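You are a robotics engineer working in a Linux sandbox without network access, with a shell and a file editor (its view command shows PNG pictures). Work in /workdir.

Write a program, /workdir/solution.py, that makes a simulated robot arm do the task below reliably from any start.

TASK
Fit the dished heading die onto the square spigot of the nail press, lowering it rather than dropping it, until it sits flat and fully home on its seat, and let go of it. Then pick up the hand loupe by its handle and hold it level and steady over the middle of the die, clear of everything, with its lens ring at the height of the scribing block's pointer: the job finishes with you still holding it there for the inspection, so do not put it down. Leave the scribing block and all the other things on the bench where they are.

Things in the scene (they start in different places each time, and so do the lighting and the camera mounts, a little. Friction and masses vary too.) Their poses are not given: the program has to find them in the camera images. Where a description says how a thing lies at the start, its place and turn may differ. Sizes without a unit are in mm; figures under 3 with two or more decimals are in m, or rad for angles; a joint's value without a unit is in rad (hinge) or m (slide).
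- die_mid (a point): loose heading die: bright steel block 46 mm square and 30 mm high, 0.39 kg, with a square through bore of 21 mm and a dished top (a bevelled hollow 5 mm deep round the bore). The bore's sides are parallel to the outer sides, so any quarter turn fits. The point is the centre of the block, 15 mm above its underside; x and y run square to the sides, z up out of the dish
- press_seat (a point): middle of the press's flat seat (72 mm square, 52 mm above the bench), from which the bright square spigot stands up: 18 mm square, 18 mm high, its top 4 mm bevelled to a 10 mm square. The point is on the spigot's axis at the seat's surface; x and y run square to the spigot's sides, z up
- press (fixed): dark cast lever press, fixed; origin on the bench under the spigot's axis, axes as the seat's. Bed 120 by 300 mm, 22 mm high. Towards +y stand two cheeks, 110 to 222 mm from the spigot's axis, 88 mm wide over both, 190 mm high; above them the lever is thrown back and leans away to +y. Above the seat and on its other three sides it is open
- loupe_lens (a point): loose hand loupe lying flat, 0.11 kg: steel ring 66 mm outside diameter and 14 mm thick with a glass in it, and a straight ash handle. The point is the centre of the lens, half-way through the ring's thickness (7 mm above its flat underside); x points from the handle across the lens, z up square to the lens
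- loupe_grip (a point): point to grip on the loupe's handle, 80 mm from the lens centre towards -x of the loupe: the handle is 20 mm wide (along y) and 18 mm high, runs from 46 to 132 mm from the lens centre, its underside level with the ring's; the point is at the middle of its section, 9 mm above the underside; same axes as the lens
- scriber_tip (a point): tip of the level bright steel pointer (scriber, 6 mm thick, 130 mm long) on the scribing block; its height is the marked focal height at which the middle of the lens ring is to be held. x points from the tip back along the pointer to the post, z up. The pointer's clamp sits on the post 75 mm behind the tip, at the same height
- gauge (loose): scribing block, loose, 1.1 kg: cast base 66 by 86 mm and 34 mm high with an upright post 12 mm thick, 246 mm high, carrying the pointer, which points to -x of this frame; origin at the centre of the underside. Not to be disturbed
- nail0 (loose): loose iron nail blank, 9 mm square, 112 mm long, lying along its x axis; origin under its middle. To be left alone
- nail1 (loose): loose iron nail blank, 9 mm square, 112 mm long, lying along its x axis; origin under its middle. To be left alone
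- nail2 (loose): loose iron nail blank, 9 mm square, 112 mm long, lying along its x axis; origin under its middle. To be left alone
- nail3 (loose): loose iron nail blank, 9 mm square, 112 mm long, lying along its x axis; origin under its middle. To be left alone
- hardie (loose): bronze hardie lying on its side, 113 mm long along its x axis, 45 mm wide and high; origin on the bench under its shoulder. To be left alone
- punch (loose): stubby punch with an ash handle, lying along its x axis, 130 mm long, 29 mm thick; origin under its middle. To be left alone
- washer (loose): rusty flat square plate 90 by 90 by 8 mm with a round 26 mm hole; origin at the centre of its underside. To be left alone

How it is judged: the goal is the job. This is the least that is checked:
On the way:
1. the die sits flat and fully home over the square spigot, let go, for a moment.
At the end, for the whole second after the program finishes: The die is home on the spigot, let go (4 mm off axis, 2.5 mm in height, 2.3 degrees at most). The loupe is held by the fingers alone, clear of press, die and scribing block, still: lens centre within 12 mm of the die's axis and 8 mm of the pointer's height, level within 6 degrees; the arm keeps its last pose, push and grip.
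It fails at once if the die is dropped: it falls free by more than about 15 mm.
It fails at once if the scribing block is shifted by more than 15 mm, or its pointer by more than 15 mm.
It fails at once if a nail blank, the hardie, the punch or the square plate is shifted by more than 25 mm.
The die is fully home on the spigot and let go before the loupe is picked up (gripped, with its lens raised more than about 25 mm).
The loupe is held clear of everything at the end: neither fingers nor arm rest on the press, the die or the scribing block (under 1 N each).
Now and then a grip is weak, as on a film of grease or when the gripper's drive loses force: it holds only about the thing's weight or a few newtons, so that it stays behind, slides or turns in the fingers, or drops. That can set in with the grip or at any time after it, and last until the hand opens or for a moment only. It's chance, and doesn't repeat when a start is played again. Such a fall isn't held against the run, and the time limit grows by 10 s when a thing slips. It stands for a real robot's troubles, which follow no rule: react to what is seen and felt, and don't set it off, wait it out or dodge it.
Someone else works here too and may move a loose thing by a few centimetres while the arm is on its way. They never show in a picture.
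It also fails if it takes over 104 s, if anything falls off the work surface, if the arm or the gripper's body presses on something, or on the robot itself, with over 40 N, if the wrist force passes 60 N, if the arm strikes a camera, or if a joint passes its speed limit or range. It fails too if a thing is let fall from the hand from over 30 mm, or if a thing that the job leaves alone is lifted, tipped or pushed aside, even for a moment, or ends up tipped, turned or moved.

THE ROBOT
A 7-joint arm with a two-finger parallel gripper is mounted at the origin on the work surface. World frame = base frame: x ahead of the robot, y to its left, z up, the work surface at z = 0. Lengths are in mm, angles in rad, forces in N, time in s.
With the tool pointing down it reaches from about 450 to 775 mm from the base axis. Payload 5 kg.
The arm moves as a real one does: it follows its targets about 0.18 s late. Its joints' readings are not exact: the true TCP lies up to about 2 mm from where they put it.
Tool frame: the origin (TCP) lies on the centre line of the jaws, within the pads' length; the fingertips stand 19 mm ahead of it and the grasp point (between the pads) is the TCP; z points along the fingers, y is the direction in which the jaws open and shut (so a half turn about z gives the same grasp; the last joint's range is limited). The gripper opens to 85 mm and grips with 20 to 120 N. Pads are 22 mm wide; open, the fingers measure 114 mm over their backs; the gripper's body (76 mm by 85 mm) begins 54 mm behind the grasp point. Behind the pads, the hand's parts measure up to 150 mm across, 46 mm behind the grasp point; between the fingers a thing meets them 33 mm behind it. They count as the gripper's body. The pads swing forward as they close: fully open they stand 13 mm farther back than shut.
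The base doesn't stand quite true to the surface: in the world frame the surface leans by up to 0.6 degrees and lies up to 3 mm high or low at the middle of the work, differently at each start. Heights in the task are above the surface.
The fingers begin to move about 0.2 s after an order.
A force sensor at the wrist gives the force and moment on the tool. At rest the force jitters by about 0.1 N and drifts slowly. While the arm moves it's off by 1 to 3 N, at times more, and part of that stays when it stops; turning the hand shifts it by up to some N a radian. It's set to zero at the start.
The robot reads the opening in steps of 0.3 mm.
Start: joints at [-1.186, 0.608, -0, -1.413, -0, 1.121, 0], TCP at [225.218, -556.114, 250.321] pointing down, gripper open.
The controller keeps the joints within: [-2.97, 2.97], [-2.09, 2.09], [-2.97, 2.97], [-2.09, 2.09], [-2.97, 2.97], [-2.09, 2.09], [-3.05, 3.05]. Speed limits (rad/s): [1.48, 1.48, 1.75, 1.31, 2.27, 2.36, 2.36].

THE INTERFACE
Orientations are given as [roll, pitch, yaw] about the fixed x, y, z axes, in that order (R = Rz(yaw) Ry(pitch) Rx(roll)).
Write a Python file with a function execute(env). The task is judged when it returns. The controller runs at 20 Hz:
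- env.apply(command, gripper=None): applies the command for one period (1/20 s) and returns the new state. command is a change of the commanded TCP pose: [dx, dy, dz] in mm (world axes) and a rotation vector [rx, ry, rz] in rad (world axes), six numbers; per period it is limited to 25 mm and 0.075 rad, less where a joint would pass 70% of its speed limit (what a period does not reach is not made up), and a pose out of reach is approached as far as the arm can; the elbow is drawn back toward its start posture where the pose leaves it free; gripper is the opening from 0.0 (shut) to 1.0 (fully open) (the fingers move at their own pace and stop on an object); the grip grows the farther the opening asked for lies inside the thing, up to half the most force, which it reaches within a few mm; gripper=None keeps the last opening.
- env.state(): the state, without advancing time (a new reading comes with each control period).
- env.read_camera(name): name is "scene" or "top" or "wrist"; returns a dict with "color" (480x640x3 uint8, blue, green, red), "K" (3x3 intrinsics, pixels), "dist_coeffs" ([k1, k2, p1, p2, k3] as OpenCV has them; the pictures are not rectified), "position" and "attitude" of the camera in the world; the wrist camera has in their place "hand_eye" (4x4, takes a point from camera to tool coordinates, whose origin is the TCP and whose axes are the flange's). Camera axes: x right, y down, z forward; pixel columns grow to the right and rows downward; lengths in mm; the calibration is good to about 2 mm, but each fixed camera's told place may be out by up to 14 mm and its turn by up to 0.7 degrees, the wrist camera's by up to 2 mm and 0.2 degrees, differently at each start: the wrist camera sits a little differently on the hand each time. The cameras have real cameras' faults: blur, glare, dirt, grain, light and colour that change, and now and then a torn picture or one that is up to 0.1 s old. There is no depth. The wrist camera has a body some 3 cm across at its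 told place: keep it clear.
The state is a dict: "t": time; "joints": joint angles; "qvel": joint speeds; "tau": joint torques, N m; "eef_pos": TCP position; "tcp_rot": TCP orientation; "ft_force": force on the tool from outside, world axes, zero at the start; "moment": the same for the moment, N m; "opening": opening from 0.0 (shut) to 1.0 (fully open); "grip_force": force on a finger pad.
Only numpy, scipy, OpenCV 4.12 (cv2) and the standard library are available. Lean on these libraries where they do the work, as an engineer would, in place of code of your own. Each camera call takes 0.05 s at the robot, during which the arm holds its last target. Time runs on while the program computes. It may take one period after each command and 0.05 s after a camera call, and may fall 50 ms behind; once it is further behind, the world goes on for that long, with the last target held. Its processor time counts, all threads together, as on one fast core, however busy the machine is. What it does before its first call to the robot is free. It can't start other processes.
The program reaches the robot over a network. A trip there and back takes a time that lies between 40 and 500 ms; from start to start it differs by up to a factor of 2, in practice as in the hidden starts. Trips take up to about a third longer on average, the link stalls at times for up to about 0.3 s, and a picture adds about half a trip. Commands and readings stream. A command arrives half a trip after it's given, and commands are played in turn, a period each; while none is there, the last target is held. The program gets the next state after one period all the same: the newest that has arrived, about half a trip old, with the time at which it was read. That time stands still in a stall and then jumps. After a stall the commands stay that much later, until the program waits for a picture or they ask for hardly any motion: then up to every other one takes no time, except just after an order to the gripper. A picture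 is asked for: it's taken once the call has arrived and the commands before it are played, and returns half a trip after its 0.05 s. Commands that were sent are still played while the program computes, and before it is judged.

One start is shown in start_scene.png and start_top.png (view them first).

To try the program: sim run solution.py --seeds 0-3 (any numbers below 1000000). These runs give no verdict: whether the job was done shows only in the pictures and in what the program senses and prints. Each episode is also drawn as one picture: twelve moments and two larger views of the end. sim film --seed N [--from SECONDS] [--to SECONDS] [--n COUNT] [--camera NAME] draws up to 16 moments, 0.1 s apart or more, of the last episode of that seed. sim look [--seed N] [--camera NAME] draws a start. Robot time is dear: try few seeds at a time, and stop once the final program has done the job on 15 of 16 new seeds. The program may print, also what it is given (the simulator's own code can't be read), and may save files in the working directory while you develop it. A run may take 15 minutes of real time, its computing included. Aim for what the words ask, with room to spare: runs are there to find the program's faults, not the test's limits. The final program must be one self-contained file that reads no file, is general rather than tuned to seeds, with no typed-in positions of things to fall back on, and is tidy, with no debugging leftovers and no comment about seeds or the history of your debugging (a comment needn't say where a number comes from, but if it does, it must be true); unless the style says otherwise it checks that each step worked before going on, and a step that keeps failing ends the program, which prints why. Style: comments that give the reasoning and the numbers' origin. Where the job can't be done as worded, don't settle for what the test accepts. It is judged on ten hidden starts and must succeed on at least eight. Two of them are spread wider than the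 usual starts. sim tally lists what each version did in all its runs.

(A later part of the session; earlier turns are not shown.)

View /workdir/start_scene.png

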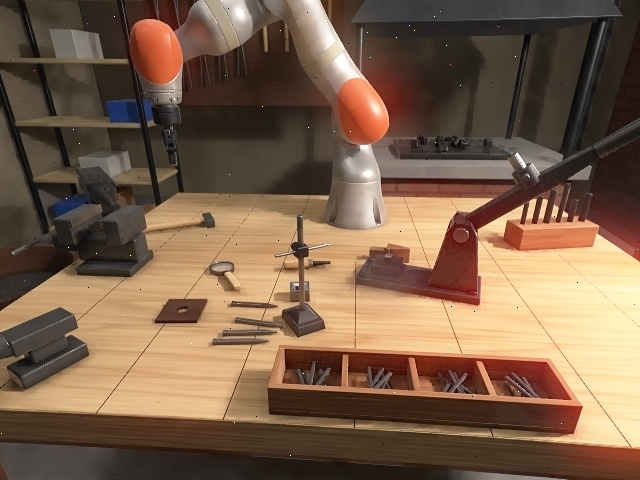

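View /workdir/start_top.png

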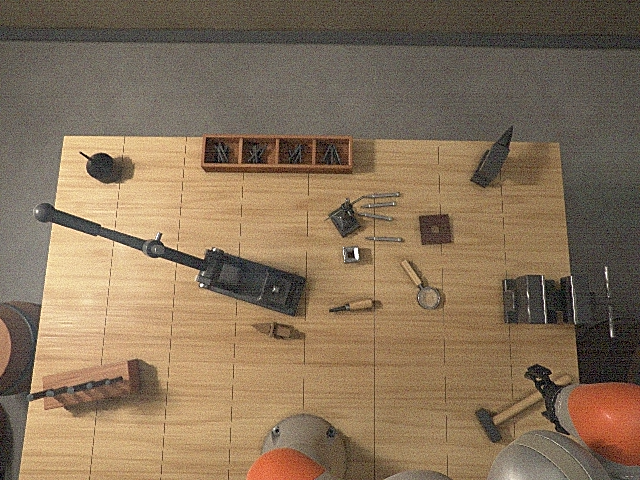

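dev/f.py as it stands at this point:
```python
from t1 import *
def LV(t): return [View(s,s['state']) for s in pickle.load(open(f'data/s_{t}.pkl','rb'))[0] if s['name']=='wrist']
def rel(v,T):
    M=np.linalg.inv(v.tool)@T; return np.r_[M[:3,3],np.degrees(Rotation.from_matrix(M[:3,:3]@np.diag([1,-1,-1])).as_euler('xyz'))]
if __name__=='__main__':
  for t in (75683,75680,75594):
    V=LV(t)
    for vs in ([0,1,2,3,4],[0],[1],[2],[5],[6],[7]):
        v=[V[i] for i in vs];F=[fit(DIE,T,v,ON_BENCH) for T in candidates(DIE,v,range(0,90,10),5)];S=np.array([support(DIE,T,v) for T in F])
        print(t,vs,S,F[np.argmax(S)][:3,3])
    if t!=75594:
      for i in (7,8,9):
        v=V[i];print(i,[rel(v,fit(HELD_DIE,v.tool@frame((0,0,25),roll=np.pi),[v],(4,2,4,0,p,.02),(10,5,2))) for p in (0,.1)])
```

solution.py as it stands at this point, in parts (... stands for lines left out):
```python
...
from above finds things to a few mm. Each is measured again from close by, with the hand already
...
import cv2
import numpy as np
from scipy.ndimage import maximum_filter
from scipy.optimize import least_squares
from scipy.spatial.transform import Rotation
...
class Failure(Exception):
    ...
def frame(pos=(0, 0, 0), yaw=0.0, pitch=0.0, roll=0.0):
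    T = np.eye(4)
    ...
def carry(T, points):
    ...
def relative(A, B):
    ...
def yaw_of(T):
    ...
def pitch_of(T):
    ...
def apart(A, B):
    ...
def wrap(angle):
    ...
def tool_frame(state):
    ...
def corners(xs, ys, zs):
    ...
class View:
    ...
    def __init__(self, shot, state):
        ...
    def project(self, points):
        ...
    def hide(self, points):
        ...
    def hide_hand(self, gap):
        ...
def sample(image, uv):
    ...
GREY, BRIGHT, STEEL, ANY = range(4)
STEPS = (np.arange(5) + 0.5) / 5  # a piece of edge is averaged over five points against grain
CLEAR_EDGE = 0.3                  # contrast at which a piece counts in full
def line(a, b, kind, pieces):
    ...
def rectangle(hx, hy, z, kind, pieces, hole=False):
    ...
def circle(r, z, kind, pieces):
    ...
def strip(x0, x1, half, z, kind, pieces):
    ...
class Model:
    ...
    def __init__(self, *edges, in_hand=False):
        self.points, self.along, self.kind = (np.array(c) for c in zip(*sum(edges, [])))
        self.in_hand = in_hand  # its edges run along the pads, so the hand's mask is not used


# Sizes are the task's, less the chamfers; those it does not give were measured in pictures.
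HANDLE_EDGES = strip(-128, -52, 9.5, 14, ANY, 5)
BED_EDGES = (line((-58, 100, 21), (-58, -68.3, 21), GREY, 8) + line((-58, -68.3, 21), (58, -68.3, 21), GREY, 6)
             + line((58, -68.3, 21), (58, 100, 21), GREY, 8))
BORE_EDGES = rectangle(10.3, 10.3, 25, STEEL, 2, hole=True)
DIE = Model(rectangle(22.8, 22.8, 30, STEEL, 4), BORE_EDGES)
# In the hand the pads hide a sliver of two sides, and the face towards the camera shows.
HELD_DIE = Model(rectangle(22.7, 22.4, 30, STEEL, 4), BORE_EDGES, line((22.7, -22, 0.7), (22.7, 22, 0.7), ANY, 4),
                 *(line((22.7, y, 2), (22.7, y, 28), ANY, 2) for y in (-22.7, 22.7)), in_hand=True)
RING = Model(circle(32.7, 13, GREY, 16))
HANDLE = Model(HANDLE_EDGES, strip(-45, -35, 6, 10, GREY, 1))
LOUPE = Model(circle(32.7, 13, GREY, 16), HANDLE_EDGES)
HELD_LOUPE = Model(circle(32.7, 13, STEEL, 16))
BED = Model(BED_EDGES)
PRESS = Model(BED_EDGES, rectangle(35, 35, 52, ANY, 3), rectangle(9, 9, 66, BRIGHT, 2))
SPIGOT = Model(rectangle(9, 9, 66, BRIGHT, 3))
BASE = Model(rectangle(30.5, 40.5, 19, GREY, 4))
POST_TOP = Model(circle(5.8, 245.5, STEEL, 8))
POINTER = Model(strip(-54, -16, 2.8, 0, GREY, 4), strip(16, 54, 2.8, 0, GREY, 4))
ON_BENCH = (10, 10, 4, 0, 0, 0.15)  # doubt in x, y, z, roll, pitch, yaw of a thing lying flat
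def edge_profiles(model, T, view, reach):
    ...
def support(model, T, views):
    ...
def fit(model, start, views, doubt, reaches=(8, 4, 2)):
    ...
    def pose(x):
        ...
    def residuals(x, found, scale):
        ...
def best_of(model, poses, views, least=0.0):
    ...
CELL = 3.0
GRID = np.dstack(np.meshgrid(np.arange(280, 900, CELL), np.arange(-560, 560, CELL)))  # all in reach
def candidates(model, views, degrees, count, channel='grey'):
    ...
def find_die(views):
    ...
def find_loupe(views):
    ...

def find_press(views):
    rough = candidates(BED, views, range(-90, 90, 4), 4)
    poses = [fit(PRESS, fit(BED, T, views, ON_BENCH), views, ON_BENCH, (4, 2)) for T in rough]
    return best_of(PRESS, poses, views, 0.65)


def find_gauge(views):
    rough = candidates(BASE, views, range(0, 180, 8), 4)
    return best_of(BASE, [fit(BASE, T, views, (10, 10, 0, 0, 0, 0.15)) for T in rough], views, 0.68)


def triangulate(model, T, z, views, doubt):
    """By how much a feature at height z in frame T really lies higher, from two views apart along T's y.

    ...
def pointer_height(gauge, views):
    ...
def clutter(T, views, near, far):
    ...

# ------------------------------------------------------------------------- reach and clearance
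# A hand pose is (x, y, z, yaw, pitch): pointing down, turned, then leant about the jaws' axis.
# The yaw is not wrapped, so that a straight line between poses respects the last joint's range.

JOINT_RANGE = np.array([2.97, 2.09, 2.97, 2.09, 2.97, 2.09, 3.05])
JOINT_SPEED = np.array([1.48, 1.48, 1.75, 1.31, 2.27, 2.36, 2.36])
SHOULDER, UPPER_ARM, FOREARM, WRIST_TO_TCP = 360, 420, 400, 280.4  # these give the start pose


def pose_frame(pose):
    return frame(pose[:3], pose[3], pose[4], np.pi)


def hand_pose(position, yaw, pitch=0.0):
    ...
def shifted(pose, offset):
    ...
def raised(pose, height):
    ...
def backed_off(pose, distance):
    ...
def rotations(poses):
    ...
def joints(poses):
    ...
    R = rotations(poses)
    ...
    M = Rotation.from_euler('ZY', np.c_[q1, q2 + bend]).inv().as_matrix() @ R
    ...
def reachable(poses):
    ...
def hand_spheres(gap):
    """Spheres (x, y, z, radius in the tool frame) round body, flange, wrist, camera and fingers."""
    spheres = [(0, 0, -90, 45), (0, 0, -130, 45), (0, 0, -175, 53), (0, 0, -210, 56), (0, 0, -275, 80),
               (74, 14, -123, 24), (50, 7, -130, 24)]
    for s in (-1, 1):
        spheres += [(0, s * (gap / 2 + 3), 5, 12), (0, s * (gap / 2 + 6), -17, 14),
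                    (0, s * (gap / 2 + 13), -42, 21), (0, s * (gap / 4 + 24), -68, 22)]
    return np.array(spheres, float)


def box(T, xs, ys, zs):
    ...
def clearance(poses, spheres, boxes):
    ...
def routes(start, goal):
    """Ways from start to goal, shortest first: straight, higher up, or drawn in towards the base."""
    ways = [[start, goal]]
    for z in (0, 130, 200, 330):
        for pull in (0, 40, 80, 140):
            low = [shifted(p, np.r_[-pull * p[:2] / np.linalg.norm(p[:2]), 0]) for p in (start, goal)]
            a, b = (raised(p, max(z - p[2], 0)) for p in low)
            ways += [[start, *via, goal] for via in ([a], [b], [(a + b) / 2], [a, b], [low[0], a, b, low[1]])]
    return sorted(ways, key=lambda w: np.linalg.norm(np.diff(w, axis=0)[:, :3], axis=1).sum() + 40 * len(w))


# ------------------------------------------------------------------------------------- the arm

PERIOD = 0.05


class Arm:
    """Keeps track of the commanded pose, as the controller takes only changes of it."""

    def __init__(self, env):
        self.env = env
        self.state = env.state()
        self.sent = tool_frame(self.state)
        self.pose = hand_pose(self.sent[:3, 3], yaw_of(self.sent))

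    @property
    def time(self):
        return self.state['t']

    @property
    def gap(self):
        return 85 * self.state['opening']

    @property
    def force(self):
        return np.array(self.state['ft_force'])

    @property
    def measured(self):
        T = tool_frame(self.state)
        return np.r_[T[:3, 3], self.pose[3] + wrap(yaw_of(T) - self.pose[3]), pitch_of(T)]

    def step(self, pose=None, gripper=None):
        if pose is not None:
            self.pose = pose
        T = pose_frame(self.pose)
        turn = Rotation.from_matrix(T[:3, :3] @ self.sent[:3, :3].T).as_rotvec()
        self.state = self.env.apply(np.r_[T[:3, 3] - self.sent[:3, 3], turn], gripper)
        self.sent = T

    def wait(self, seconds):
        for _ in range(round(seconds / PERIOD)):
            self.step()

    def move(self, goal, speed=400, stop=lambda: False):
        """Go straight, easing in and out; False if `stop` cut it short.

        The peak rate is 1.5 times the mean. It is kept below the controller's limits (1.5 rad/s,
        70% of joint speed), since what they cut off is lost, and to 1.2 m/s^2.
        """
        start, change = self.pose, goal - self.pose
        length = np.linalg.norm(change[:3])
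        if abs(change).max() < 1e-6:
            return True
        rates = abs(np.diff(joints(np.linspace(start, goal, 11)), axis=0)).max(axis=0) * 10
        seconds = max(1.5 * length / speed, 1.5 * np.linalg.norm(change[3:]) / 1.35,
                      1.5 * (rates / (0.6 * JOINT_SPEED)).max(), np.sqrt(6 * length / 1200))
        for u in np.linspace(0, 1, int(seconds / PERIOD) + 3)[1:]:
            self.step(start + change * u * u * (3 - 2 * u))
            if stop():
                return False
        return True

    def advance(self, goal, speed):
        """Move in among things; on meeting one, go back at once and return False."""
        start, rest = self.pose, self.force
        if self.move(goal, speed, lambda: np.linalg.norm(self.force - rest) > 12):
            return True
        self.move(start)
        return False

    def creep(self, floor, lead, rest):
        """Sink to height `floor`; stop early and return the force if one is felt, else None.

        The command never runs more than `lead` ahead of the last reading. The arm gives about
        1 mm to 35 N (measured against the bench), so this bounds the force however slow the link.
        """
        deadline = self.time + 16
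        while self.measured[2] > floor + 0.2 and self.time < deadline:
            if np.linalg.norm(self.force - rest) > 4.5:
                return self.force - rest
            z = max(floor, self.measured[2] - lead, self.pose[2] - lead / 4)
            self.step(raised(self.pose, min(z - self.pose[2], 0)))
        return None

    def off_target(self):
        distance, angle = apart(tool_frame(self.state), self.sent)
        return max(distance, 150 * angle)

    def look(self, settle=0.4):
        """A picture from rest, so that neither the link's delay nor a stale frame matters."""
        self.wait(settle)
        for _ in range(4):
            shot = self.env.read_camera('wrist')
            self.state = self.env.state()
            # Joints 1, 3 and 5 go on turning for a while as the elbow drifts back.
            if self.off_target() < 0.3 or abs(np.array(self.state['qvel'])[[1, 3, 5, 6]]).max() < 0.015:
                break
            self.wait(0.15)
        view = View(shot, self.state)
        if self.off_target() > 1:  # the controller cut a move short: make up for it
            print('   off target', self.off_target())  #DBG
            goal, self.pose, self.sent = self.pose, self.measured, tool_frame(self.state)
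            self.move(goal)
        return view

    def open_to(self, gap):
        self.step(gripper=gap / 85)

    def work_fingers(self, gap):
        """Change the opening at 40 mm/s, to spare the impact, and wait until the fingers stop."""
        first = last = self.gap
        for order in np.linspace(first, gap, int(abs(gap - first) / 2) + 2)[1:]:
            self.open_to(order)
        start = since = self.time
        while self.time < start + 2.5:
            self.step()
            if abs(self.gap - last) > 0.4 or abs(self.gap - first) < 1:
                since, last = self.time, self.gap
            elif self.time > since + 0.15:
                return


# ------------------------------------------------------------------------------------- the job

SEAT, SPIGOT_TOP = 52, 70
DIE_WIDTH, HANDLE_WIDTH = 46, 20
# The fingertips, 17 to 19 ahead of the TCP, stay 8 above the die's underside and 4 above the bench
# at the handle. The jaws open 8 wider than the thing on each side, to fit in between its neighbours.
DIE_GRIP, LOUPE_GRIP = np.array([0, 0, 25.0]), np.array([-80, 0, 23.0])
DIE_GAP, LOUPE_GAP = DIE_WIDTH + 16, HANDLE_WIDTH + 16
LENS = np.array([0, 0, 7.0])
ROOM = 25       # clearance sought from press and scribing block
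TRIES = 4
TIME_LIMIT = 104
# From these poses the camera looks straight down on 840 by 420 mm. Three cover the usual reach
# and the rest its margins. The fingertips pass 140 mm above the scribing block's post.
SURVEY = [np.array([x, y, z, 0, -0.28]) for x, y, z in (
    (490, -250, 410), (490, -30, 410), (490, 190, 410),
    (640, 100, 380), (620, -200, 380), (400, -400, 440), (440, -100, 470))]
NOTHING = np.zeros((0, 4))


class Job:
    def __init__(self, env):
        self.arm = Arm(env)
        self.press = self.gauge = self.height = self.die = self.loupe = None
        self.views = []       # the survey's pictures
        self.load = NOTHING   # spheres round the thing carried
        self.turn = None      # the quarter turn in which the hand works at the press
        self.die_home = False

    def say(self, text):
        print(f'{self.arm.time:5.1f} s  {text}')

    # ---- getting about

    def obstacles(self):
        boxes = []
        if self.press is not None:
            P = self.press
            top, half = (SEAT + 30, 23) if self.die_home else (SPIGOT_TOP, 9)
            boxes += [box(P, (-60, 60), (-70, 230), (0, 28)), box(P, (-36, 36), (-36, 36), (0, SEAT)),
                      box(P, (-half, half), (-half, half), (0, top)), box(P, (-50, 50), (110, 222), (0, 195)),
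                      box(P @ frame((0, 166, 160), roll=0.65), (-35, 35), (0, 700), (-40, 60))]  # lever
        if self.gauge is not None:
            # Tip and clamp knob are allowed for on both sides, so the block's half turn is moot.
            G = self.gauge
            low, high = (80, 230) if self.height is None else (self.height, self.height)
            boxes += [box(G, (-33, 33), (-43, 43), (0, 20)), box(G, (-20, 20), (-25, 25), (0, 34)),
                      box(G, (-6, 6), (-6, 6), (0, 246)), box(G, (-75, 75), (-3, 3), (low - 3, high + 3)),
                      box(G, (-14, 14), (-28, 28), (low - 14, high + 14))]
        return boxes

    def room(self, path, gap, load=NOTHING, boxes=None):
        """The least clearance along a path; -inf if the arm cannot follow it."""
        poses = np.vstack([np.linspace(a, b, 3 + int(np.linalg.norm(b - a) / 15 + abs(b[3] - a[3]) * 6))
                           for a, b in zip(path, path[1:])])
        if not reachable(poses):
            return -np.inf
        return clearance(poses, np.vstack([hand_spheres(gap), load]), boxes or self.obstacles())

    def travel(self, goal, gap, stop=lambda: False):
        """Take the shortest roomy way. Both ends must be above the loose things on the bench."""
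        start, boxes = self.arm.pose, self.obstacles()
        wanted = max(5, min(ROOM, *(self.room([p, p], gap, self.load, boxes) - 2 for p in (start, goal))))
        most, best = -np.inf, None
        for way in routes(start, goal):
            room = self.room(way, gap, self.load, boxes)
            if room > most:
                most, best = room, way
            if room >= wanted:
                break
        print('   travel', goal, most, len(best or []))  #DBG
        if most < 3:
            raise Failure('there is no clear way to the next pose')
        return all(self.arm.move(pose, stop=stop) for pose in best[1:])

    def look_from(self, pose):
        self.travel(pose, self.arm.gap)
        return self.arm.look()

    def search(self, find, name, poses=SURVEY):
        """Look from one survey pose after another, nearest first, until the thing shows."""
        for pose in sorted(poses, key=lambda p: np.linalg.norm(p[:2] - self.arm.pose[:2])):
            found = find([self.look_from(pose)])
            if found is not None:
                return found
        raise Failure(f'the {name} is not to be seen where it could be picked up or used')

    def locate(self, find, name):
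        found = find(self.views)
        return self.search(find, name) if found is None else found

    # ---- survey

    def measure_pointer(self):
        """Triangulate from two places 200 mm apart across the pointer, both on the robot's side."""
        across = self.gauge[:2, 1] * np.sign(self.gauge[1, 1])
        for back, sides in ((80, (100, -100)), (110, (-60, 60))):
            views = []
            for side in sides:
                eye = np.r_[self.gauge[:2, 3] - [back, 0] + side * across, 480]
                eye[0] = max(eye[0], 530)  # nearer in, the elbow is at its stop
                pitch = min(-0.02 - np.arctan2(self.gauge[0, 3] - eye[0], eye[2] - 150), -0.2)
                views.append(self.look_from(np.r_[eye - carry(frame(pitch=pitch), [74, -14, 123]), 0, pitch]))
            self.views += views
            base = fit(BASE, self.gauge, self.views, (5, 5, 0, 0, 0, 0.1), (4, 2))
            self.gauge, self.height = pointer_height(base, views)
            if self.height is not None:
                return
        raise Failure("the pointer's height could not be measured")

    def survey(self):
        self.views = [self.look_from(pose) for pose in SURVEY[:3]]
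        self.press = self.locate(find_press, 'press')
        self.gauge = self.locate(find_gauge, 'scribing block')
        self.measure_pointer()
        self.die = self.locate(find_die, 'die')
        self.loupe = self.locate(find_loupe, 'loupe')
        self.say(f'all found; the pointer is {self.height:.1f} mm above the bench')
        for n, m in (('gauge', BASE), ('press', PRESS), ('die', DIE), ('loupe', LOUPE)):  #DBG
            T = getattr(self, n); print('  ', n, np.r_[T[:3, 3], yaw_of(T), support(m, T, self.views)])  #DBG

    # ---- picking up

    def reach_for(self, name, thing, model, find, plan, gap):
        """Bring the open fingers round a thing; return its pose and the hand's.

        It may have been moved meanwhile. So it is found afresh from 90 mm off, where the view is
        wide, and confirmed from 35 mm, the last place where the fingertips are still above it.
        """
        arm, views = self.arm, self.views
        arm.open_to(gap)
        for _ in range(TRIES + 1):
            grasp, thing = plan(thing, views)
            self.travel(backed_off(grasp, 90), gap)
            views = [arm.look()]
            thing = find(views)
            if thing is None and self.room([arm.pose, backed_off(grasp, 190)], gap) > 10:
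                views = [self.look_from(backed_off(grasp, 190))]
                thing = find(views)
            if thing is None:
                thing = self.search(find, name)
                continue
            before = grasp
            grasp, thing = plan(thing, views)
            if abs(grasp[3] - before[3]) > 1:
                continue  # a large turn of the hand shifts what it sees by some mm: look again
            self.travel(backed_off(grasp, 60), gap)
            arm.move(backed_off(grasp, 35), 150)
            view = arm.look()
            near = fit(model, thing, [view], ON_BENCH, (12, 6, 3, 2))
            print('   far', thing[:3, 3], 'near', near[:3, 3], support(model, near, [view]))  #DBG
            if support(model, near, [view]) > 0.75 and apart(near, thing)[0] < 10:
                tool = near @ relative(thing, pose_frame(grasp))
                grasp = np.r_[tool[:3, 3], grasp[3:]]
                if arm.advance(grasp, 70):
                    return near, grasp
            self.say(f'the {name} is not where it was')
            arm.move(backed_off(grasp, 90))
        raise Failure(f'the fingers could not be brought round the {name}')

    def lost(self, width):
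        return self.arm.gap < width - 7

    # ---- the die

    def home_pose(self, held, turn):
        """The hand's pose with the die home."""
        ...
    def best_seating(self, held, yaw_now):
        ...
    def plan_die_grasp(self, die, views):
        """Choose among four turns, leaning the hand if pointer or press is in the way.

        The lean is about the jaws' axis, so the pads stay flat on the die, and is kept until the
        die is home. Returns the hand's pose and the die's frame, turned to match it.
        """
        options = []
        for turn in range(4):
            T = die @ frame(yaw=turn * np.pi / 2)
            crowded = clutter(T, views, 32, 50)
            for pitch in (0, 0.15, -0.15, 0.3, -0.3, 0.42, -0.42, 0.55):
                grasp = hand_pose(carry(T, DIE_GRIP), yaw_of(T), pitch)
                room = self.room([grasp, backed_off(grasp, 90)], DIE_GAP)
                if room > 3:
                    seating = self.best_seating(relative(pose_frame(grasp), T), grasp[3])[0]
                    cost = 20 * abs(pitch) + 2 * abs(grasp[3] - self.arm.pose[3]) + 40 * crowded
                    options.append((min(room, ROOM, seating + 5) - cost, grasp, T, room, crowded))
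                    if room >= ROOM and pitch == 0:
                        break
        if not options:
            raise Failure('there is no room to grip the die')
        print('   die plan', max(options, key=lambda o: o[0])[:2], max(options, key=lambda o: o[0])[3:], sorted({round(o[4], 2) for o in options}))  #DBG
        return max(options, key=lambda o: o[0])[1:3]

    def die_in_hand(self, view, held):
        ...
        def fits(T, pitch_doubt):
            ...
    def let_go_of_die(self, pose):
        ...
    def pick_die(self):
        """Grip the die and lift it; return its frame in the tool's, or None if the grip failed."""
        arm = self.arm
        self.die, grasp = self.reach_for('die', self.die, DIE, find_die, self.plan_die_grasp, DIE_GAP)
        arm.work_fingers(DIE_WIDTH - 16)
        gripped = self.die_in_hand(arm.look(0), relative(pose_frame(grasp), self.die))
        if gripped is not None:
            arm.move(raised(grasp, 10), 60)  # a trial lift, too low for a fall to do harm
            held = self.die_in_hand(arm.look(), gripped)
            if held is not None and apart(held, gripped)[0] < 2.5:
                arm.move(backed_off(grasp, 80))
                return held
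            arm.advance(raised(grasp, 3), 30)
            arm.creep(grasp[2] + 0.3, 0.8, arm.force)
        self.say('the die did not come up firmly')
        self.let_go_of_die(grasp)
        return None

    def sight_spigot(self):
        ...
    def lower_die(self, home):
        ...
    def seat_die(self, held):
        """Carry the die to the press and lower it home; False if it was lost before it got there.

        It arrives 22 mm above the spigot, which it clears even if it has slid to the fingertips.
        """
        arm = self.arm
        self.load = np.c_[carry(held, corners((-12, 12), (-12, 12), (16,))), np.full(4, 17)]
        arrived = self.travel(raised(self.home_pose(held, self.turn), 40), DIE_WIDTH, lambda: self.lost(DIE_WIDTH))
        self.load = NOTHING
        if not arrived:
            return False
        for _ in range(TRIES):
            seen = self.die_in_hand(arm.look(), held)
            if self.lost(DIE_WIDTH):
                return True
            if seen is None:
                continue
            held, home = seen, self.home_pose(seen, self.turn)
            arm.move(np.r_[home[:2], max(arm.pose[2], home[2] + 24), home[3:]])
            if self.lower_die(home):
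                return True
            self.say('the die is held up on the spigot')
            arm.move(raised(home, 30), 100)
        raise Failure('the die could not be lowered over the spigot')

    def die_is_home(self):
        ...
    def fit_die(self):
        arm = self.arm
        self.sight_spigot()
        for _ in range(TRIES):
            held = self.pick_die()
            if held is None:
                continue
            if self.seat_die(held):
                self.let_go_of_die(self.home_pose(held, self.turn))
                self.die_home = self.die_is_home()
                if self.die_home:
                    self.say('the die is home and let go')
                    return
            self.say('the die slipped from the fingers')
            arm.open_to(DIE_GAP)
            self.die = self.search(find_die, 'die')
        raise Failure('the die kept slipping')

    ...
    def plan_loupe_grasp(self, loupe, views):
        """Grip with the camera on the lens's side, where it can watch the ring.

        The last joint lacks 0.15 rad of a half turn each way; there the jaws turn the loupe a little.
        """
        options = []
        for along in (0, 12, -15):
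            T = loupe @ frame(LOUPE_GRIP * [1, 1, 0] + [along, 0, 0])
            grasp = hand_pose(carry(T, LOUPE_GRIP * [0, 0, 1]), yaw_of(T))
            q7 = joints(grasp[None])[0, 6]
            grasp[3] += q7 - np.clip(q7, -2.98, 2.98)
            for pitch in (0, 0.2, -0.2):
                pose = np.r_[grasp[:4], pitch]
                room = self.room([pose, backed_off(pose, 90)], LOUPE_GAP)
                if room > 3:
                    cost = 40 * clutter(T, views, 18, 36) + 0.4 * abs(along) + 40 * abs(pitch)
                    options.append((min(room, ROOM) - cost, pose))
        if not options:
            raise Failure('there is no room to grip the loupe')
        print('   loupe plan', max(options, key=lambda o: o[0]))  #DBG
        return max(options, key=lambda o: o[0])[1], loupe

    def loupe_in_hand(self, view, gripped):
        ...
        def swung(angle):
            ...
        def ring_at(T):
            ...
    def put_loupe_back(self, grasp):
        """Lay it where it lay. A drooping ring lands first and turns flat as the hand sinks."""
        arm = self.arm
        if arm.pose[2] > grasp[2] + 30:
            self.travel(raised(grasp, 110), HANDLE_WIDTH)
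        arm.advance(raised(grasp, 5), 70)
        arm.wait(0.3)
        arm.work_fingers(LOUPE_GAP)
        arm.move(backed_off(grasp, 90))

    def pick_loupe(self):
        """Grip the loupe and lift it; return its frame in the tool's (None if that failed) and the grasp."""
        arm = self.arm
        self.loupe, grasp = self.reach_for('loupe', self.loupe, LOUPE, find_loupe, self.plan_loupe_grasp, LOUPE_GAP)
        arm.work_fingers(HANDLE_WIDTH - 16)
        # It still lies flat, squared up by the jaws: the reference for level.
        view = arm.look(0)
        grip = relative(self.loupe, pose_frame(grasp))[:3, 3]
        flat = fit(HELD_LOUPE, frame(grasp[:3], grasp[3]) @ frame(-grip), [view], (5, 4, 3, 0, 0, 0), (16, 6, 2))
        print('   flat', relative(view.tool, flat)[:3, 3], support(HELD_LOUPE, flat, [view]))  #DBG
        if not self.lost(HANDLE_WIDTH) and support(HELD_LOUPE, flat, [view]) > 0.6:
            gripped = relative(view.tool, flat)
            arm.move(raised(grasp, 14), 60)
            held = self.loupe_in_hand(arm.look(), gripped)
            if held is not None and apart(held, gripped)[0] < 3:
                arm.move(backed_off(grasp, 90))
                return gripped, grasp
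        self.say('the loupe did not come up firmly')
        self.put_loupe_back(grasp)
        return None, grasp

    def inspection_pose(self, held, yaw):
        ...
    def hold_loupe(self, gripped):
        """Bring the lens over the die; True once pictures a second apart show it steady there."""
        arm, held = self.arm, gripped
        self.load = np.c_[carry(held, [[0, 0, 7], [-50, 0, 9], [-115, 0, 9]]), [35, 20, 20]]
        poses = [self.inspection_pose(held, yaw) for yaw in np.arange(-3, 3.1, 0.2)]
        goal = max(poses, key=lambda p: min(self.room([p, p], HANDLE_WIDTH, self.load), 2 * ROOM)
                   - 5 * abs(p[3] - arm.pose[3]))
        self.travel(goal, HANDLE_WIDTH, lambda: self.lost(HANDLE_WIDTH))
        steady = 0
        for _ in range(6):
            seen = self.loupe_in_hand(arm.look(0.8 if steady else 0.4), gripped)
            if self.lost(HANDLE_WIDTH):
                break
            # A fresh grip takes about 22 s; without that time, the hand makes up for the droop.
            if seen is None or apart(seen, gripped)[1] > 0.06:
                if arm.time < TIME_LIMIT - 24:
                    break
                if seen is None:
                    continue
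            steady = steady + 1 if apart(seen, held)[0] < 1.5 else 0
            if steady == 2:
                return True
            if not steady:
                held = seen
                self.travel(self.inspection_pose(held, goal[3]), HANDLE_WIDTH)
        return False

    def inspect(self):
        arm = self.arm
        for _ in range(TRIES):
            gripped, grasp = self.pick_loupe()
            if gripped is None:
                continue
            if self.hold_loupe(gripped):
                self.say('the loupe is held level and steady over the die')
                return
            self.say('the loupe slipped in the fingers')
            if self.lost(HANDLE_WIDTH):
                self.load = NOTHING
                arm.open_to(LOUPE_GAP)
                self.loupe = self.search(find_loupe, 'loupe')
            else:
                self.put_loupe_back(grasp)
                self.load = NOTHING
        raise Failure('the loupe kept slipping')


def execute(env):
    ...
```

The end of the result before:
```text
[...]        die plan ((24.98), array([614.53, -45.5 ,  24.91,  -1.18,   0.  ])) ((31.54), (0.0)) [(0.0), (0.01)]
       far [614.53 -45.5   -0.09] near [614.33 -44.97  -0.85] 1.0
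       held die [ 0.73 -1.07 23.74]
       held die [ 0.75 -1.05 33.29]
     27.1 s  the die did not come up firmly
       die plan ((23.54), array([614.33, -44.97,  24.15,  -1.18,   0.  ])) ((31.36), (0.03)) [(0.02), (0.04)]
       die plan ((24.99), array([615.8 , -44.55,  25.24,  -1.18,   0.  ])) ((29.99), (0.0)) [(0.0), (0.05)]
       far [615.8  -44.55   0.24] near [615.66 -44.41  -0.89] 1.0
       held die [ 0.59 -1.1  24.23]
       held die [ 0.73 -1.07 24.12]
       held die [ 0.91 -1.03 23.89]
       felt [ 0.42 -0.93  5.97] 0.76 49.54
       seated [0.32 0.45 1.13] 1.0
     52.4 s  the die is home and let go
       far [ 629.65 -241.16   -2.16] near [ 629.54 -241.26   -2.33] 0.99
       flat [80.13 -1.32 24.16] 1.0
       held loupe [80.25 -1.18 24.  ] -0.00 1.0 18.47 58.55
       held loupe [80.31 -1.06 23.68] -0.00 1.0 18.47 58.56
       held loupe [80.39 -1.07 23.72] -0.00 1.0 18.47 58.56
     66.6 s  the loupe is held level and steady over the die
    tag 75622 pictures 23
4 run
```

```bash
cd /workdir; cat > dev/inj.py <<'E'

_move = Arm.move
_FAULT = {'armed': None}
def _inject(arm, kind, when):
    st = arm.step; n = [0]
    def step(pose=None, gripper=None):
        n[0] += 1
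        if n[0] == when:
            print('   INJECT', kind, arm.time, arm.pose); gripper = kind / 85; arm.step = st
        if n[0] == when and kind > 25 and kind < 40: _inject2(arm, 4)
        if n[0] == when and kind > 47: _inject2(arm, 30)
        st(pose, gripper)
    arm.step = step
def _inject2(arm, gap):
    st = arm.step; n = [0]
    def step(pose=None, gripper=None):
        n[0] += 1
        if n[0] == 7: gripper = gap / 85; arm.step = st
        st(pose, gripper)
    arm.step = step
_hold, _seat, _sight = Job.hold_loupe, Job.seat_die, Job.sight_spigot
def hold(self, g):
    if LOUPE_FAULTS: _inject(self.arm, *LOUPE_FAULTS.pop(0))
    return _hold(self, g)
def seat(self, g):
    if DIE_FAULTS: _inject(self.arm, *DIE_FAULTS.pop(0))
    return _seat(self, g)
def sight(self):
    _sight(self); self.press = self.press @ frame(OFFSET)
Job.hold_loupe, Job.seat_die, Job.sight_spigot = hold, seat, sight
E
cat > dev/go.sh <<'E'
# usage: go.sh seeds "python settings"
cd /workdir; (cat solution.py; echo "DIE_FAULTS=[];LOUPE_FAULTS=[];OFFSET=(0,0,0);$2"; cat dev/inj.py dev/rec.py) > dev/faults.py
sim run dev/faults.py --seeds $1 > run.log; grep -v -e travel -e plan -e ' tri ' -e raw -e '   gauge' -e ' top ' run.log | sed 's/np.float64//g; s/\(\.[0-9][0-9]\)[0-9]*/\1/g'
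E
sh dev/go.sh 4 "OFFSET=(3.2,-2.2,0);LOUPE_FAULTS=[(20.0,15)]"; sh dev/go.sh 5 "DIE_FAULTS=[(52,8)];LOUPE_FAULTS=[(28,70)]"
```

```text
seed 4: ran (82.11 s, 1.36 s of it while the program computed)
  peaks (forces smoothed over 0.04 s; joint_speed as a share of its limit): {'wrist_N': 24.3, 'joint_speed': 0.53}
  printed:
     10.8 s  all found; the pointer is 192.8 mm above the bench
       press [496.12 146.98   1.59  -0.26   0.99]
       die [ 616.15 -140.91   -2.1     0.22    0.99]
       loupe [ 521.43 -277.16    1.22    1.83    1.  ]
       press [495.01 144.35   2.26] 0.94 spigot [494.99 144.22   2.26] 0.99
       far [ 618.17 -142.6     0.21] near [ 618.09 -142.22    0.  ] 1.0
       held die [ 0.42  0.2  24.7 ]
       held die [ 0.37  0.23 24.88]
       held die [ 0.86  0.2  23.99]
       felt [-2.95  0.88  4.28] 13.75 29.15
       felt [-3.48  1.49 10.47] -0.56 37.49
       seated [-1.55  0.6   0.01] 1.0
     40.3 s  the die is home and let go
       far [ 521.36 -277.98    0.75] near [ 521.36 -277.95    0.39] 0.97
       flat [79.82 -0.02 24.66] 1.0
       held loupe [80.31  0.1  25.63] 0.01 1.0 18.47 58.59
       INJECT 20.0 51.99 [ 532.3  -220.64  145.3     1.81    0.  ]
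     54.0 s  the loupe slipped in the fingers
       far [534.43 -67.03   1.74] near [534.33 -67.14   1.33] 1.0
       flat [79.99  0.08 22.84] 1.0
       held loupe [79.97  0.04 23.36] 0.00 1.0 18.47 58.96
       held loupe [80.14 -0.18 23.15] 0.00 1.0 18.47 58.85
       held loupe [80.15 -0.18 23.16] 0.00 1.0 18.47 58.85
     80.2 s  the loupe is held level and steady over the die
    tag 75701 pictures 27
1 run
seed 5: ran (64.96 s, 1.29 s of it while the program computed)
  peaks (forces smoothed over 0.04 s; joint_speed as a share of its limit): {'wrist_N': 17.36, 'joint_speed': 0.5}
  printed:
     10.7 s  all found; the pointer is 169.5 mm above the bench
       press [580.37 309.07   2.7   -0.13   0.96]
       die [470.14  18.83  -0.69  -0.16   0.99]
       loupe [ 455.2  -142.69   -7.29    0.93    0.94]
       press [574.49 315.82   2.27] 0.97 spigot [574.01 314.4    2.27] 1.0
       far [465.72  19.96  -1.79] near [465.68  19.71  -2.43] 1.0
       held die [ 0.48  0.45 24.38]
       held die [ 0.23  0.43 24.81]
       INJECT 52 22.47 [475.8   47.34 104.12   1.42   0.  ]
     23.3 s  the die slipped from the fingers
       far [475.02  68.23  -1.52] near [474.92  67.92  -2.21] 1.0
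       held die [ 0.6   0.5  24.13]
       held die [ 0.37  0.44 24.58]
       held die [ 0.27  0.33 25.06]
       felt [-1.28 -0.87  6.02] -2.40 47.19
       seated [ 0.11  0.18 -0.69] 1.0
     49.7 s  the die is home and let go
       far [ 456.15 -143.22   -4.58] near [ 456.18 -143.11   -4.91] 0.99
       flat [80.35 -0.26 23.53] 1.0
       held loupe [80.6  -0.16 23.95] 0.00 1.0 18.47 58.55
       held loupe [80.23 -0.25 23.67] 0.00 1.0 18.47 58.56
       held loupe [80.26 -0.25 23.56] 0.00 1.0 18.47 58.56
     63.3 s  the loupe is held level and steady over the die
    tag 75590 pictures 24
1 run
```

```bash
cd /workdir; sed -i 's/(-4, 0.7))/(-6, 0.7))/' solution.py; sh dev/go.sh 6 "LOUPE_FAULTS=[(19.2,8),(28,56)]" | tail -22; ls -t pics | head -1
```

```text
  printed:
     10.5 s  all found; the pointer is 154.5 mm above the bench
       press [466.19 102.02   5.54  -0.08   0.95]
       die [ 489.71 -116.95    0.85    0.16    1.  ]
       loupe [ 421.07 -204.72    1.25   -2.88    0.96]
       press [466.32  99.74   6.33] 0.91 spigot [466.54  98.96   6.33] 0.99
       far [ 488.95 -122.23    3.79] near [ 488.8  -122.41    3.7 ] 1.0
       held die [ 0.31  0.66 24.75]
       held die [ 0.48  0.7  24.65]
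       held die [ 0.41  0.8  24.71]
       felt [-0.73 -0.99  5.97] -1.16 38.17
       seated [-0.11  0.41 -0.76] 1.0
     41.0 s  the die is home and let go
       far [ 417.98 -207.67    2.88] near [ 417.89 -207.49    2.79] 0.96
       flat [80.17  1.56 24.58] 0.96
       held loupe [80.2   1.68 25.48] 0.01 0.94 18.20 58.51
       INJECT 19.2 52.01 [ 502.   -132.5   126.11   -2.82    0.  ]
       held loupe [80.16  1.3  23.51] -0.01 0.90 19.27 22.54
       held loupe [80.15  1.28 23.45] -0.01 0.91 19.27 22.54
     55.2 s  the loupe is held level and steady over the die
    tag 75696 pictures 20
1 run
film_21_6.png
```

```bash
cd /workdir; sh dev/go.sh 6 "LOUPE_FAULTS=[(19.75,8),(28,42)]" | tail -16; ls -t pics | head -1; sim film --seed 6 --from 51 --to 80 --n 16 --camera wrist
```

```text
       far [ 491.23 -120.09    4.  ] near [ 491.67 -120.03    4.28] 0.98
       held die [ 0.02  0.63 25.3 ]
       held die [ 0.12  0.63 25.31]
       held die [ 0.32  0.59 24.87]
       felt [-0.16 -0.29  4.75] -0.88 34.36
       seated [-0.43  0.37 -0.77] 1.0
     37.1 s  the die is home and let go
       far [ 418.01 -207.64    2.88] near [ 417.87 -207.51    2.77] 0.96
       flat [80.15  1.59 24.59] 0.95
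       held loupe [80.2   1.7  25.47] 0.01 0.94 18.20 58.50
       INJECT 19.75 47.90 [ 501.89 -132.49  126.07   -2.82    0.  ]
       held loupe [80.03  1.43 23.88] -0.00 0.90 19.81 7.29
       held loupe [80.04  1.42 23.83] -0.00 0.90 19.81 7.29
     51.1 s  the loupe is held level and steady over the die
    tag 75696 pictures 19
1 run
film_22_6.png
picture: /workdir/pics/part_0_6.png
```

```bash
cd /workdir; sh dev/go.sh 6 "LOUPE_FAULTS=[(19.9,8),(28,42)]" | tail -20; ls -t pics | head -1; sim film --seed 6 --from 48 --to 78 --n 16 --camera wrist
```

```text
       held die [ 0.35  0.69 24.73]
       held die [ 0.41  0.7  24.74]
       held die [ 0.37  0.79 24.77]
       felt [-0.49 -0.96  4.86] -1.12 38.03
       seated [-0.16  0.4  -0.89] 1.0
     40.8 s  the die is home and let go
       far [ 418.01 -207.59    3.16] near [ 417.89 -207.44    2.82] 0.96
       flat [80.2   0.59 24.23] 0.97
       held loupe [80.19  0.79 25.37] 0.01 0.97 18.20 58.61
       INJECT 19.9 51.85 [ 501.92 -132.32  126.02   -2.83    0.  ]
     53.8 s  the loupe slipped in the fingers
       far [576.99 -49.03   1.6 ] near [576.93 -49.28   1.85] 0.88
       flat [79.81  1.3  24.05] 0.84
       held loupe [80.    1.32 23.69] -0.00 0.86 18.20 58.47
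       INJECT 28 79.66 [393.42 131.64 176.81  -0.4    0.  ]
       held loupe [80.19  1.3  23.37] -0.00 0.88 19.81 12.34
     81.3 s  the loupe slipped in the fingers
     85.5 s  stopped: there is no room to grip the loupe
    tag 75696 pictures 30
1 run
film_23_6.png
picture: /workdir/pics/part_1_6.png
```

View /workdir/pics/part_1_6.png

View /workdir/pics/film_23_6.png

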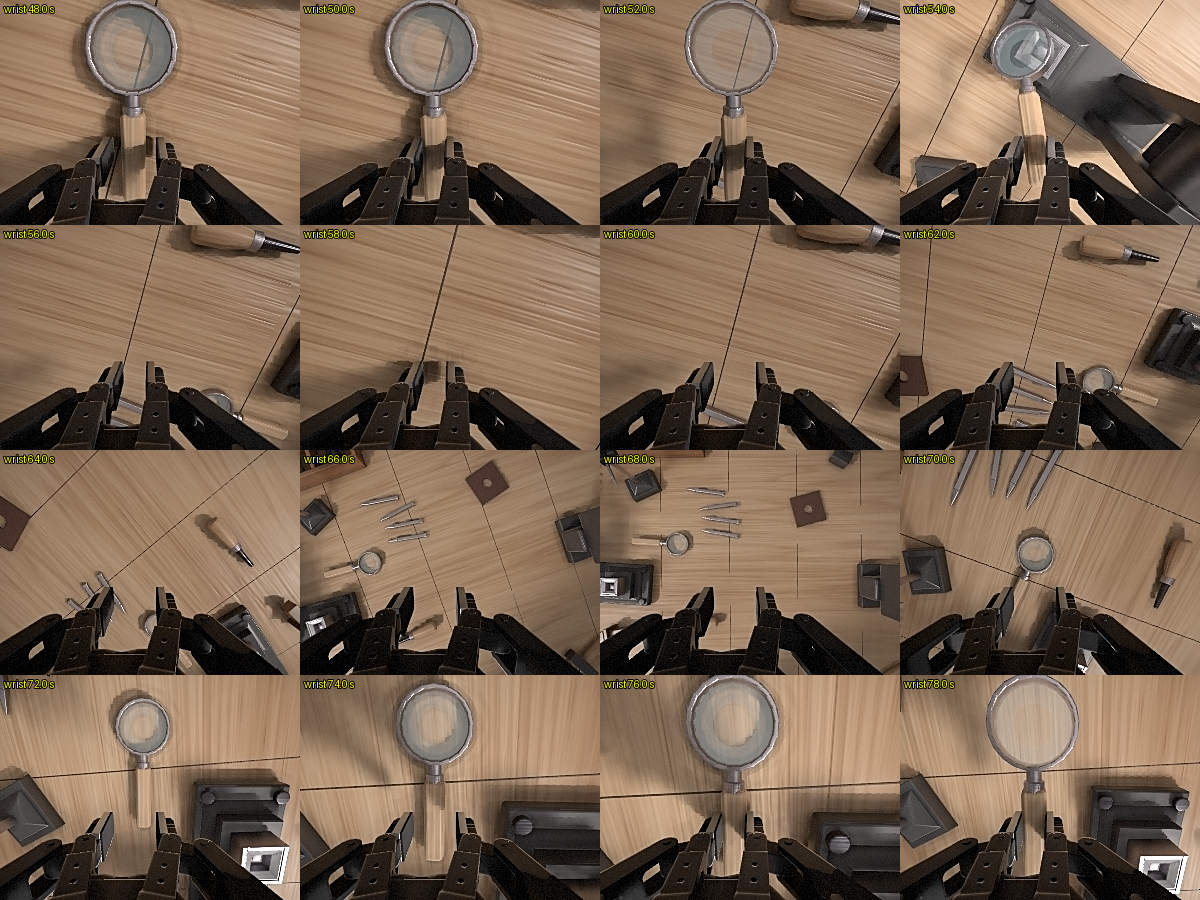

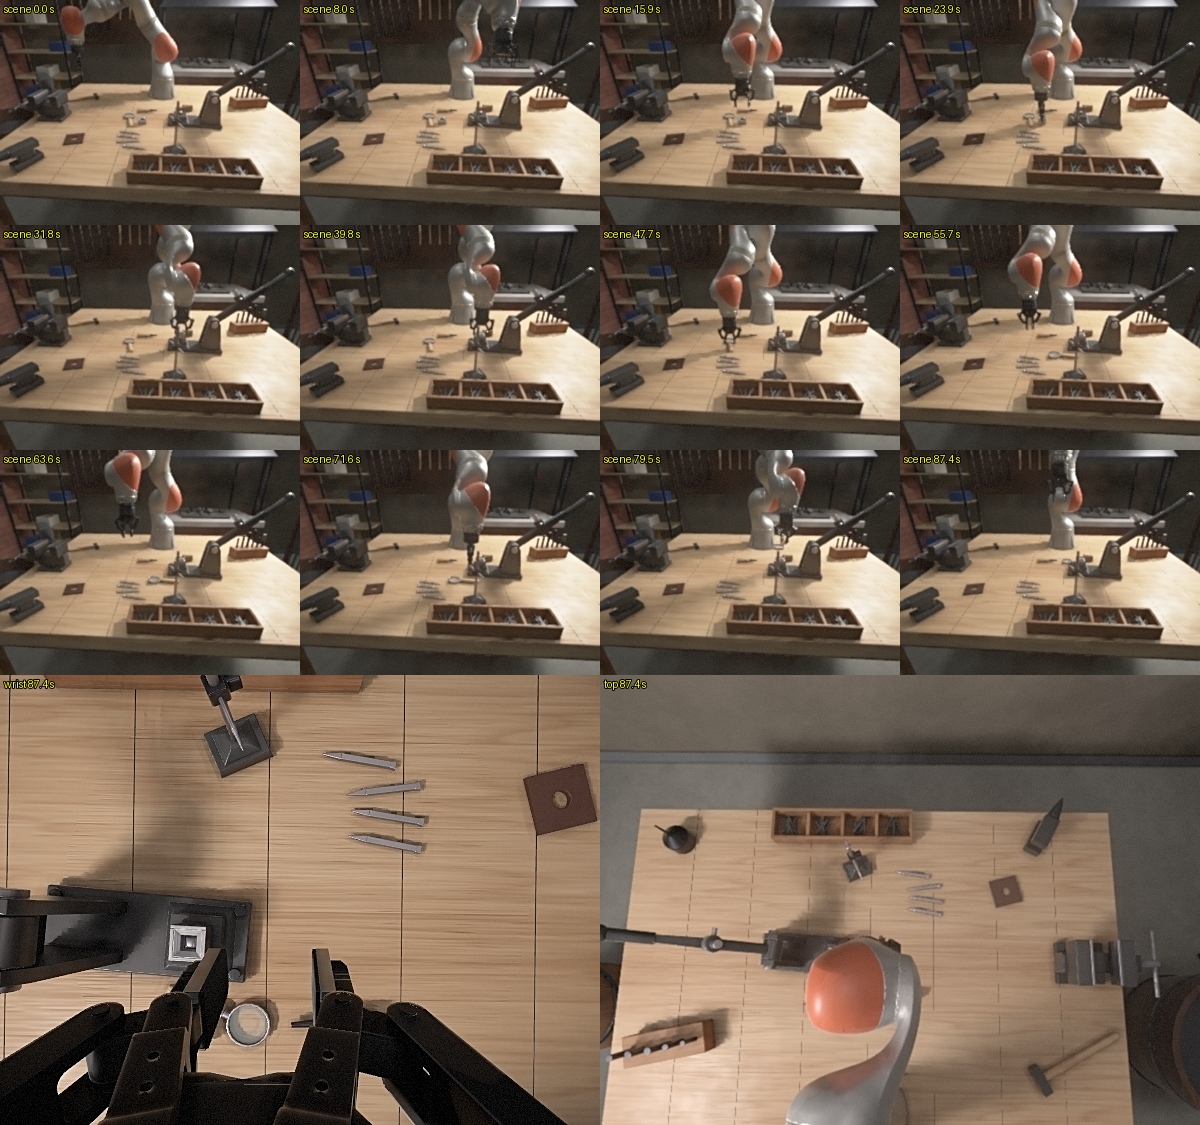

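```bash
cd /workdir; python3 - <<'E'
exec(open('dev/ed.py').read())
R("range(0, 180, 8), 4)","range(0, 180, 8), 5)")
R("for T in rough], views, 0.68)","for T in rough], views, 0.55)")
R("def find_gauge(views):\n",'def find_gauge(views):\n    """Post and clamp hide part of the base, so the bar is low; measuring the pointer confirms it."""\n')
R("if self.off_target() > 1:  # the controller cut a move short: make up for it","if self.off_target() > 1 and np.linalg.norm(self.force) < 8:  # a move was cut short: make it up")
R("TRIES = 4","TRIES = 5")
R("RING = Model(circle","DIE_UNDERSIDE = Model(rectangle(22.8, 22.8, 30, STEEL, 4), rectangle(10.5, 10.5, 30, STEEL, 2, hole=True))\nRING = Model(circle")
B("    def measure_pointer","    # ---- picking up",'''    def gauge_view(self, back, side):
        """Look at the scribing block from `back` towards the robot and `side` across the pointer."""
        post, across = self.gauge[:2, 3], self.gauge[:2, 1] * np.sign(self.gauge[1, 1])
        for more in (0, 40, 80, 120):
            eye = np.r_[post - [back + more, 0] + side * across, 480]
            eye[0] = max(eye[0], 530)  # nearer in, the elbow is at its stop
            pitch = min(-np.arctan2(post[0] - eye[0], eye[2] - 150), -0.2)
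            pose = np.r_[eye - carry(frame(pitch=pitch), CAMERA * [1, -1, -1]), 0, pitch]
            if reachable(pose[None]):
                break
        return self.look_from(pose)

    def measure_gauge(self):
        """Find the scribing block and triangulate its pointer from two places 200 mm apart."""
        for back, extra in zip((80, 120, 50), SURVEY[3:]):
            self.gauge = find_gauge(self.views)
            if self.gauge is not None:
                pair = [self.gauge_view(back, side) for side in (100, -100)]
                self.views += pair
                base = fit(BASE, self.gauge, self.views, (5, 5, 0, 0, 0, 0.1), (4, 2))
                self.gauge, self.height = pointer_height(base, pair)
                if self.height is not None:
                    return
            self.views.append(self.look_from(extra))
        raise Failure("the height of the scribing block's pointer could not be measured")

    def survey(self):
        self.views = [self.look_from(pose) for pose in SURVEY[:3]]
        self.press = self.locate(find_press, 'press')
        self.measure_gauge()
        self.die = self.locate(find_die, 'die')
        self.loupe = self.locate(find_loupe, 'loupe')
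        self.say(f'all found; the pointer is {self.height:.1f} mm above the bench')
        for n, m in (('gauge', BASE), ('press', PRESS), ('die', DIE), ('loupe', LOUPE)):  #DBG
            T = getattr(self, n); print('  ', n, np.r_[T[:3, 3], yaw_of(T), support(m, T, self.views)])  #DBG

''')
R("SHOULDER, UPPER_ARM, FOREARM, WRIST_TO_TCP = 360","CAMERA = np.array([74, 14, -123])  # the wrist camera's told place in the tool frame, rounded\nSHOULDER, UPPER_ARM, FOREARM, WRIST_TO_TCP = 360")
R("(74, 14, -123, 24)","(*CAMERA, 24)")
R("def search(self, find, name, poses=SURVEY):","def search(self, find, name):")
R("sorted(poses, key=lambda p: np.linalg.norm(p[:2]","sorted(SURVEY, key=lambda p: np.linalg.norm(p[:2]")
R("return its pose and the hand's.","return its frame, the hand's pose and the last view.")
R('''        arm, views = self.arm, self.views
''','''        arm, views, turned = self.arm, self.views, False
''')
R("range(TRIES + 1)","range(TRIES)")
R('''            if abs(grasp[3] - before[3]) > 1:
                continue  # a large''','''            if abs(grasp[3] - before[3]) > 1 and not turned:
                turned = True
                continue  # a large''')
R("return near, grasp","return near, grasp, view")
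R('''        return self.arm.gap < width - 7
''','''        return self.arm.gap < width - 7

    def firm(self):
        """The pads press with 60 N when all is well."""
        return self.arm.state['grip_force'] > 35
''')
R("0.42, -0.42, 0.55):","0.42, -0.42, 0.55, 0.68):")
B("        self.die, grasp = self.reach_for('die'","        self.say('the die did not",'''        self.die, grasp, view = self.reach_for('die', self.die, DIE, find_die, self.plan_die_grasp, DIE_GAP)
        # Seen aslant, the dish sets the bore off from the outline; after a fall it might not.
        flipped = fit(DIE_UNDERSIDE, self.die, [view], ON_BENCH, (3, 2))
        print('   flip', support(DIE_UNDERSIDE, flipped, [view]), support(DIE, self.die, [view]))  #DBG
        if support(DIE_UNDERSIDE, flipped, [view]) > support(DIE, self.die, [view]) + 0.1:
            raise Failure('the die lies dish down')
        arm.work_fingers(DIE_WIDTH - 16)
        gripped = self.die_in_hand(arm.look(0), relative(pose_frame(grasp), self.die))
        if gripped is not None:
            arm.move(raised(grasp, 10), 60)  # a trial lift, too low for a fall to do harm
            held = self.die_in_hand(arm.look(), gripped)
            slid = np.inf if held is None else apart(held, gripped)[0]
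            if slid < 2 and self.firm():
                arm.move(backed_off(grasp, 80))
                return held
            arm.move(raised(grasp, min(slid + 3, 10)), 30)
            arm.creep(grasp[2] + min(slid, 7), 0.8, arm.force)
''')
B("        for along in (0, 12, -15):","        if not options:",'''        for along in (0, 12, -15, -35):
            T = loupe @ frame(LOUPE_GRIP * [1, 1, 0] + [along, 0, 0])
            crowded = clutter(T, views, 18, 36)
            for pitch in (0, 0.2, -0.2, 0.35, -0.35, -0.5):
                # Leant, a pad's corner is lower than its tip was, and the hand stays that much higher.
                grasp = hand_pose(carry(T, [0, 0, LOUPE_GRIP[2] + 6 * abs(pitch)]), yaw_of(T), pitch)
                q7 = joints(grasp[None])[0, 6]
                grasp[3] += q7 - np.clip(q7, -2.98, 2.98)
                room = self.room([grasp, backed_off(grasp, 90)], LOUPE_GAP)
                if room > 3:
                    options.append((min(room, ROOM) - 40 * (crowded + abs(pitch)) - 0.4 * abs(along), grasp))
''')
B("        if arm.pose[2] > grasp[2] + 30:","        arm.work_fingers(LOUPE_GAP)",'''        if arm.pose[2] > grasp[2] + 30:
            arm.move(raised(arm.pose, 60), 150)
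            self.load = np.vstack([self.load, (55, 0, 75, 35)])  # the ring, swung down by 45 degrees
            self.travel(raised(grasp, 150), HANDLE_WIDTH)
            arm.advance(raised(grasp, 14), 100)
            arm.wait(0.5)
        arm.creep(grasp[2] + 5, 1.3, arm.force)
''')
R("self.loupe, grasp = self.reach_for('loupe', self.loupe, LOUPE, find_loupe, self.plan_loupe_grasp, LOUPE_GAP)","self.loupe, grasp, _ = self.reach_for('loupe', self.loupe, LOUPE, find_loupe, self.plan_loupe_grasp,\n                                              LOUPE_GAP)")
R("apart(held, gripped)[0] < 3:","apart(held, gripped)[0] < 3.5 and self.firm():")
B("        steady = 0\n","    def inspect(",'''        steady = doubts = 0
        for _ in range(8):
            seen = self.loupe_in_hand(arm.look(0.8 if steady else 0.4), gripped)
            if self.lost(HANDLE_WIDTH):
                break
            # Two bad pictures call for a fresh grip, which takes about 28 s. Without that time,
            # the hand makes up for the droop.
            slipped = seen is None or apart(seen, gripped)[1] > 0.06 or not self.firm()
            if seen is None or (slipped and arm.time < TIME_LIMIT - 28):
                steady, doubts = 0, doubts + 1
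                if doubts == 2:
                    break
            elif apart(seen, held)[0] < 2.5:
                steady += 1
                if steady == 2:
                    return True
            else:
                steady, held = 0, seen
                self.travel(self.inspection_pose(held, goal[3]), HANDLE_WIDTH)
        return False

''')
W()
E
cat > dev/m.py <<'E'
from f import *
import glob
for fn in sorted(glob.glob('data/s_75*.pkl')):
    t=fn[7:12];V=LV(t)[:5]
    v=V[:3]
    g=sorted([support(BASE,fit(BASE,T,v,(10,10,0,0,0,.15)),v) for T in candidates(BASE,v,range(0,180,8),5)])[::-1]
    P=[fit(PRESS,fit(BED,T,v,ON_BENCH),v,ON_BENCH,(4,2)) for T in candidates(BED,v,range(-90,90,4),4)]
    p=[support(PRESS,T,v) for T in P]
    d=[support(DIE,fit(DIE,T,V,ON_BENCH),V) for T in candidates(DIE,V,range(0,90,10),8)]
    r=[support(RING,fit(RING,T,V,(10,10,4,0,0,0)),V) for T in candidates(RING,V,[0],3)]
    print(t,'G',np.array(g[:2]),'P',np.array(p),'D',np.array(d),'R',np.array(r))
E
python3 dev/m.py
```

```text
75466 G [0.74 0.44] P [0.92 0.44 0.5  0.45] D [0.95 0.4  0.34 0.83 0.48 0.45 0.75 0.4 ] R [0.98 0.84 0.41]
75590 G [0.83 0.56] P [0.96 0.54 0.58 0.58] D [0.99 0.5  0.56 0.66 0.75 0.58 0.59 0.52] R [0.96 0.82 0.46]
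75594 G [0.83 0.45] P [0.86 0.5  0.54 0.24] D [0.99 0.62 0.66 0.37 0.75 0.56 0.45 0.36] R [0.91 0.88 0.31]
75622 G [0.86 0.55] P [0.97 0.65 0.4  0.28] D [0.98 0.67 0.44 0.38 0.66 0.6  0.54 0.37] R [0.97 0.8  0.52]
75638 G [0.89 0.55] P [0.93 0.55 0.47 0.34] D [0.98 0.63 0.41 0.83 0.61 0.   0.38 0.53] R [0.94 0.74 0.54]
75680 G [0.9  0.57] P [0.96 0.64 0.62 0.54] D [1.   0.64 0.25 0.41 0.46 0.74 0.62 0.52] R [0.99 0.6  0.66]
75683 G [0.93 0.54] P [0.96 0.59 0.52 0.29] D [1.   0.75 0.63 0.53 0.63 0.73 0.48 0.64] R [0.97 0.14 0.62]
75696 G [0.87 0.52] P [0.94 0.55 0.5  0.4 ] D [1.   0.65 0.48 0.74 0.49 0.51 0.58 0.43] R [0.92 0.84 0.83]
75701 G [0.92 0.59] P [0.99 0.55 0.33 0.34] D [0.99 0.61 0.56 0.43 0.49 0.71 0.58 0.51] R [0.98 0.6  0.53]
75776 G [0.89 0.58] P [0.98 0.63 0.57 0.31] D [1.   0.68 0.61 0.43 0.7  0.4  0.7  0.51] R [0.97 0.92 0.25]
```

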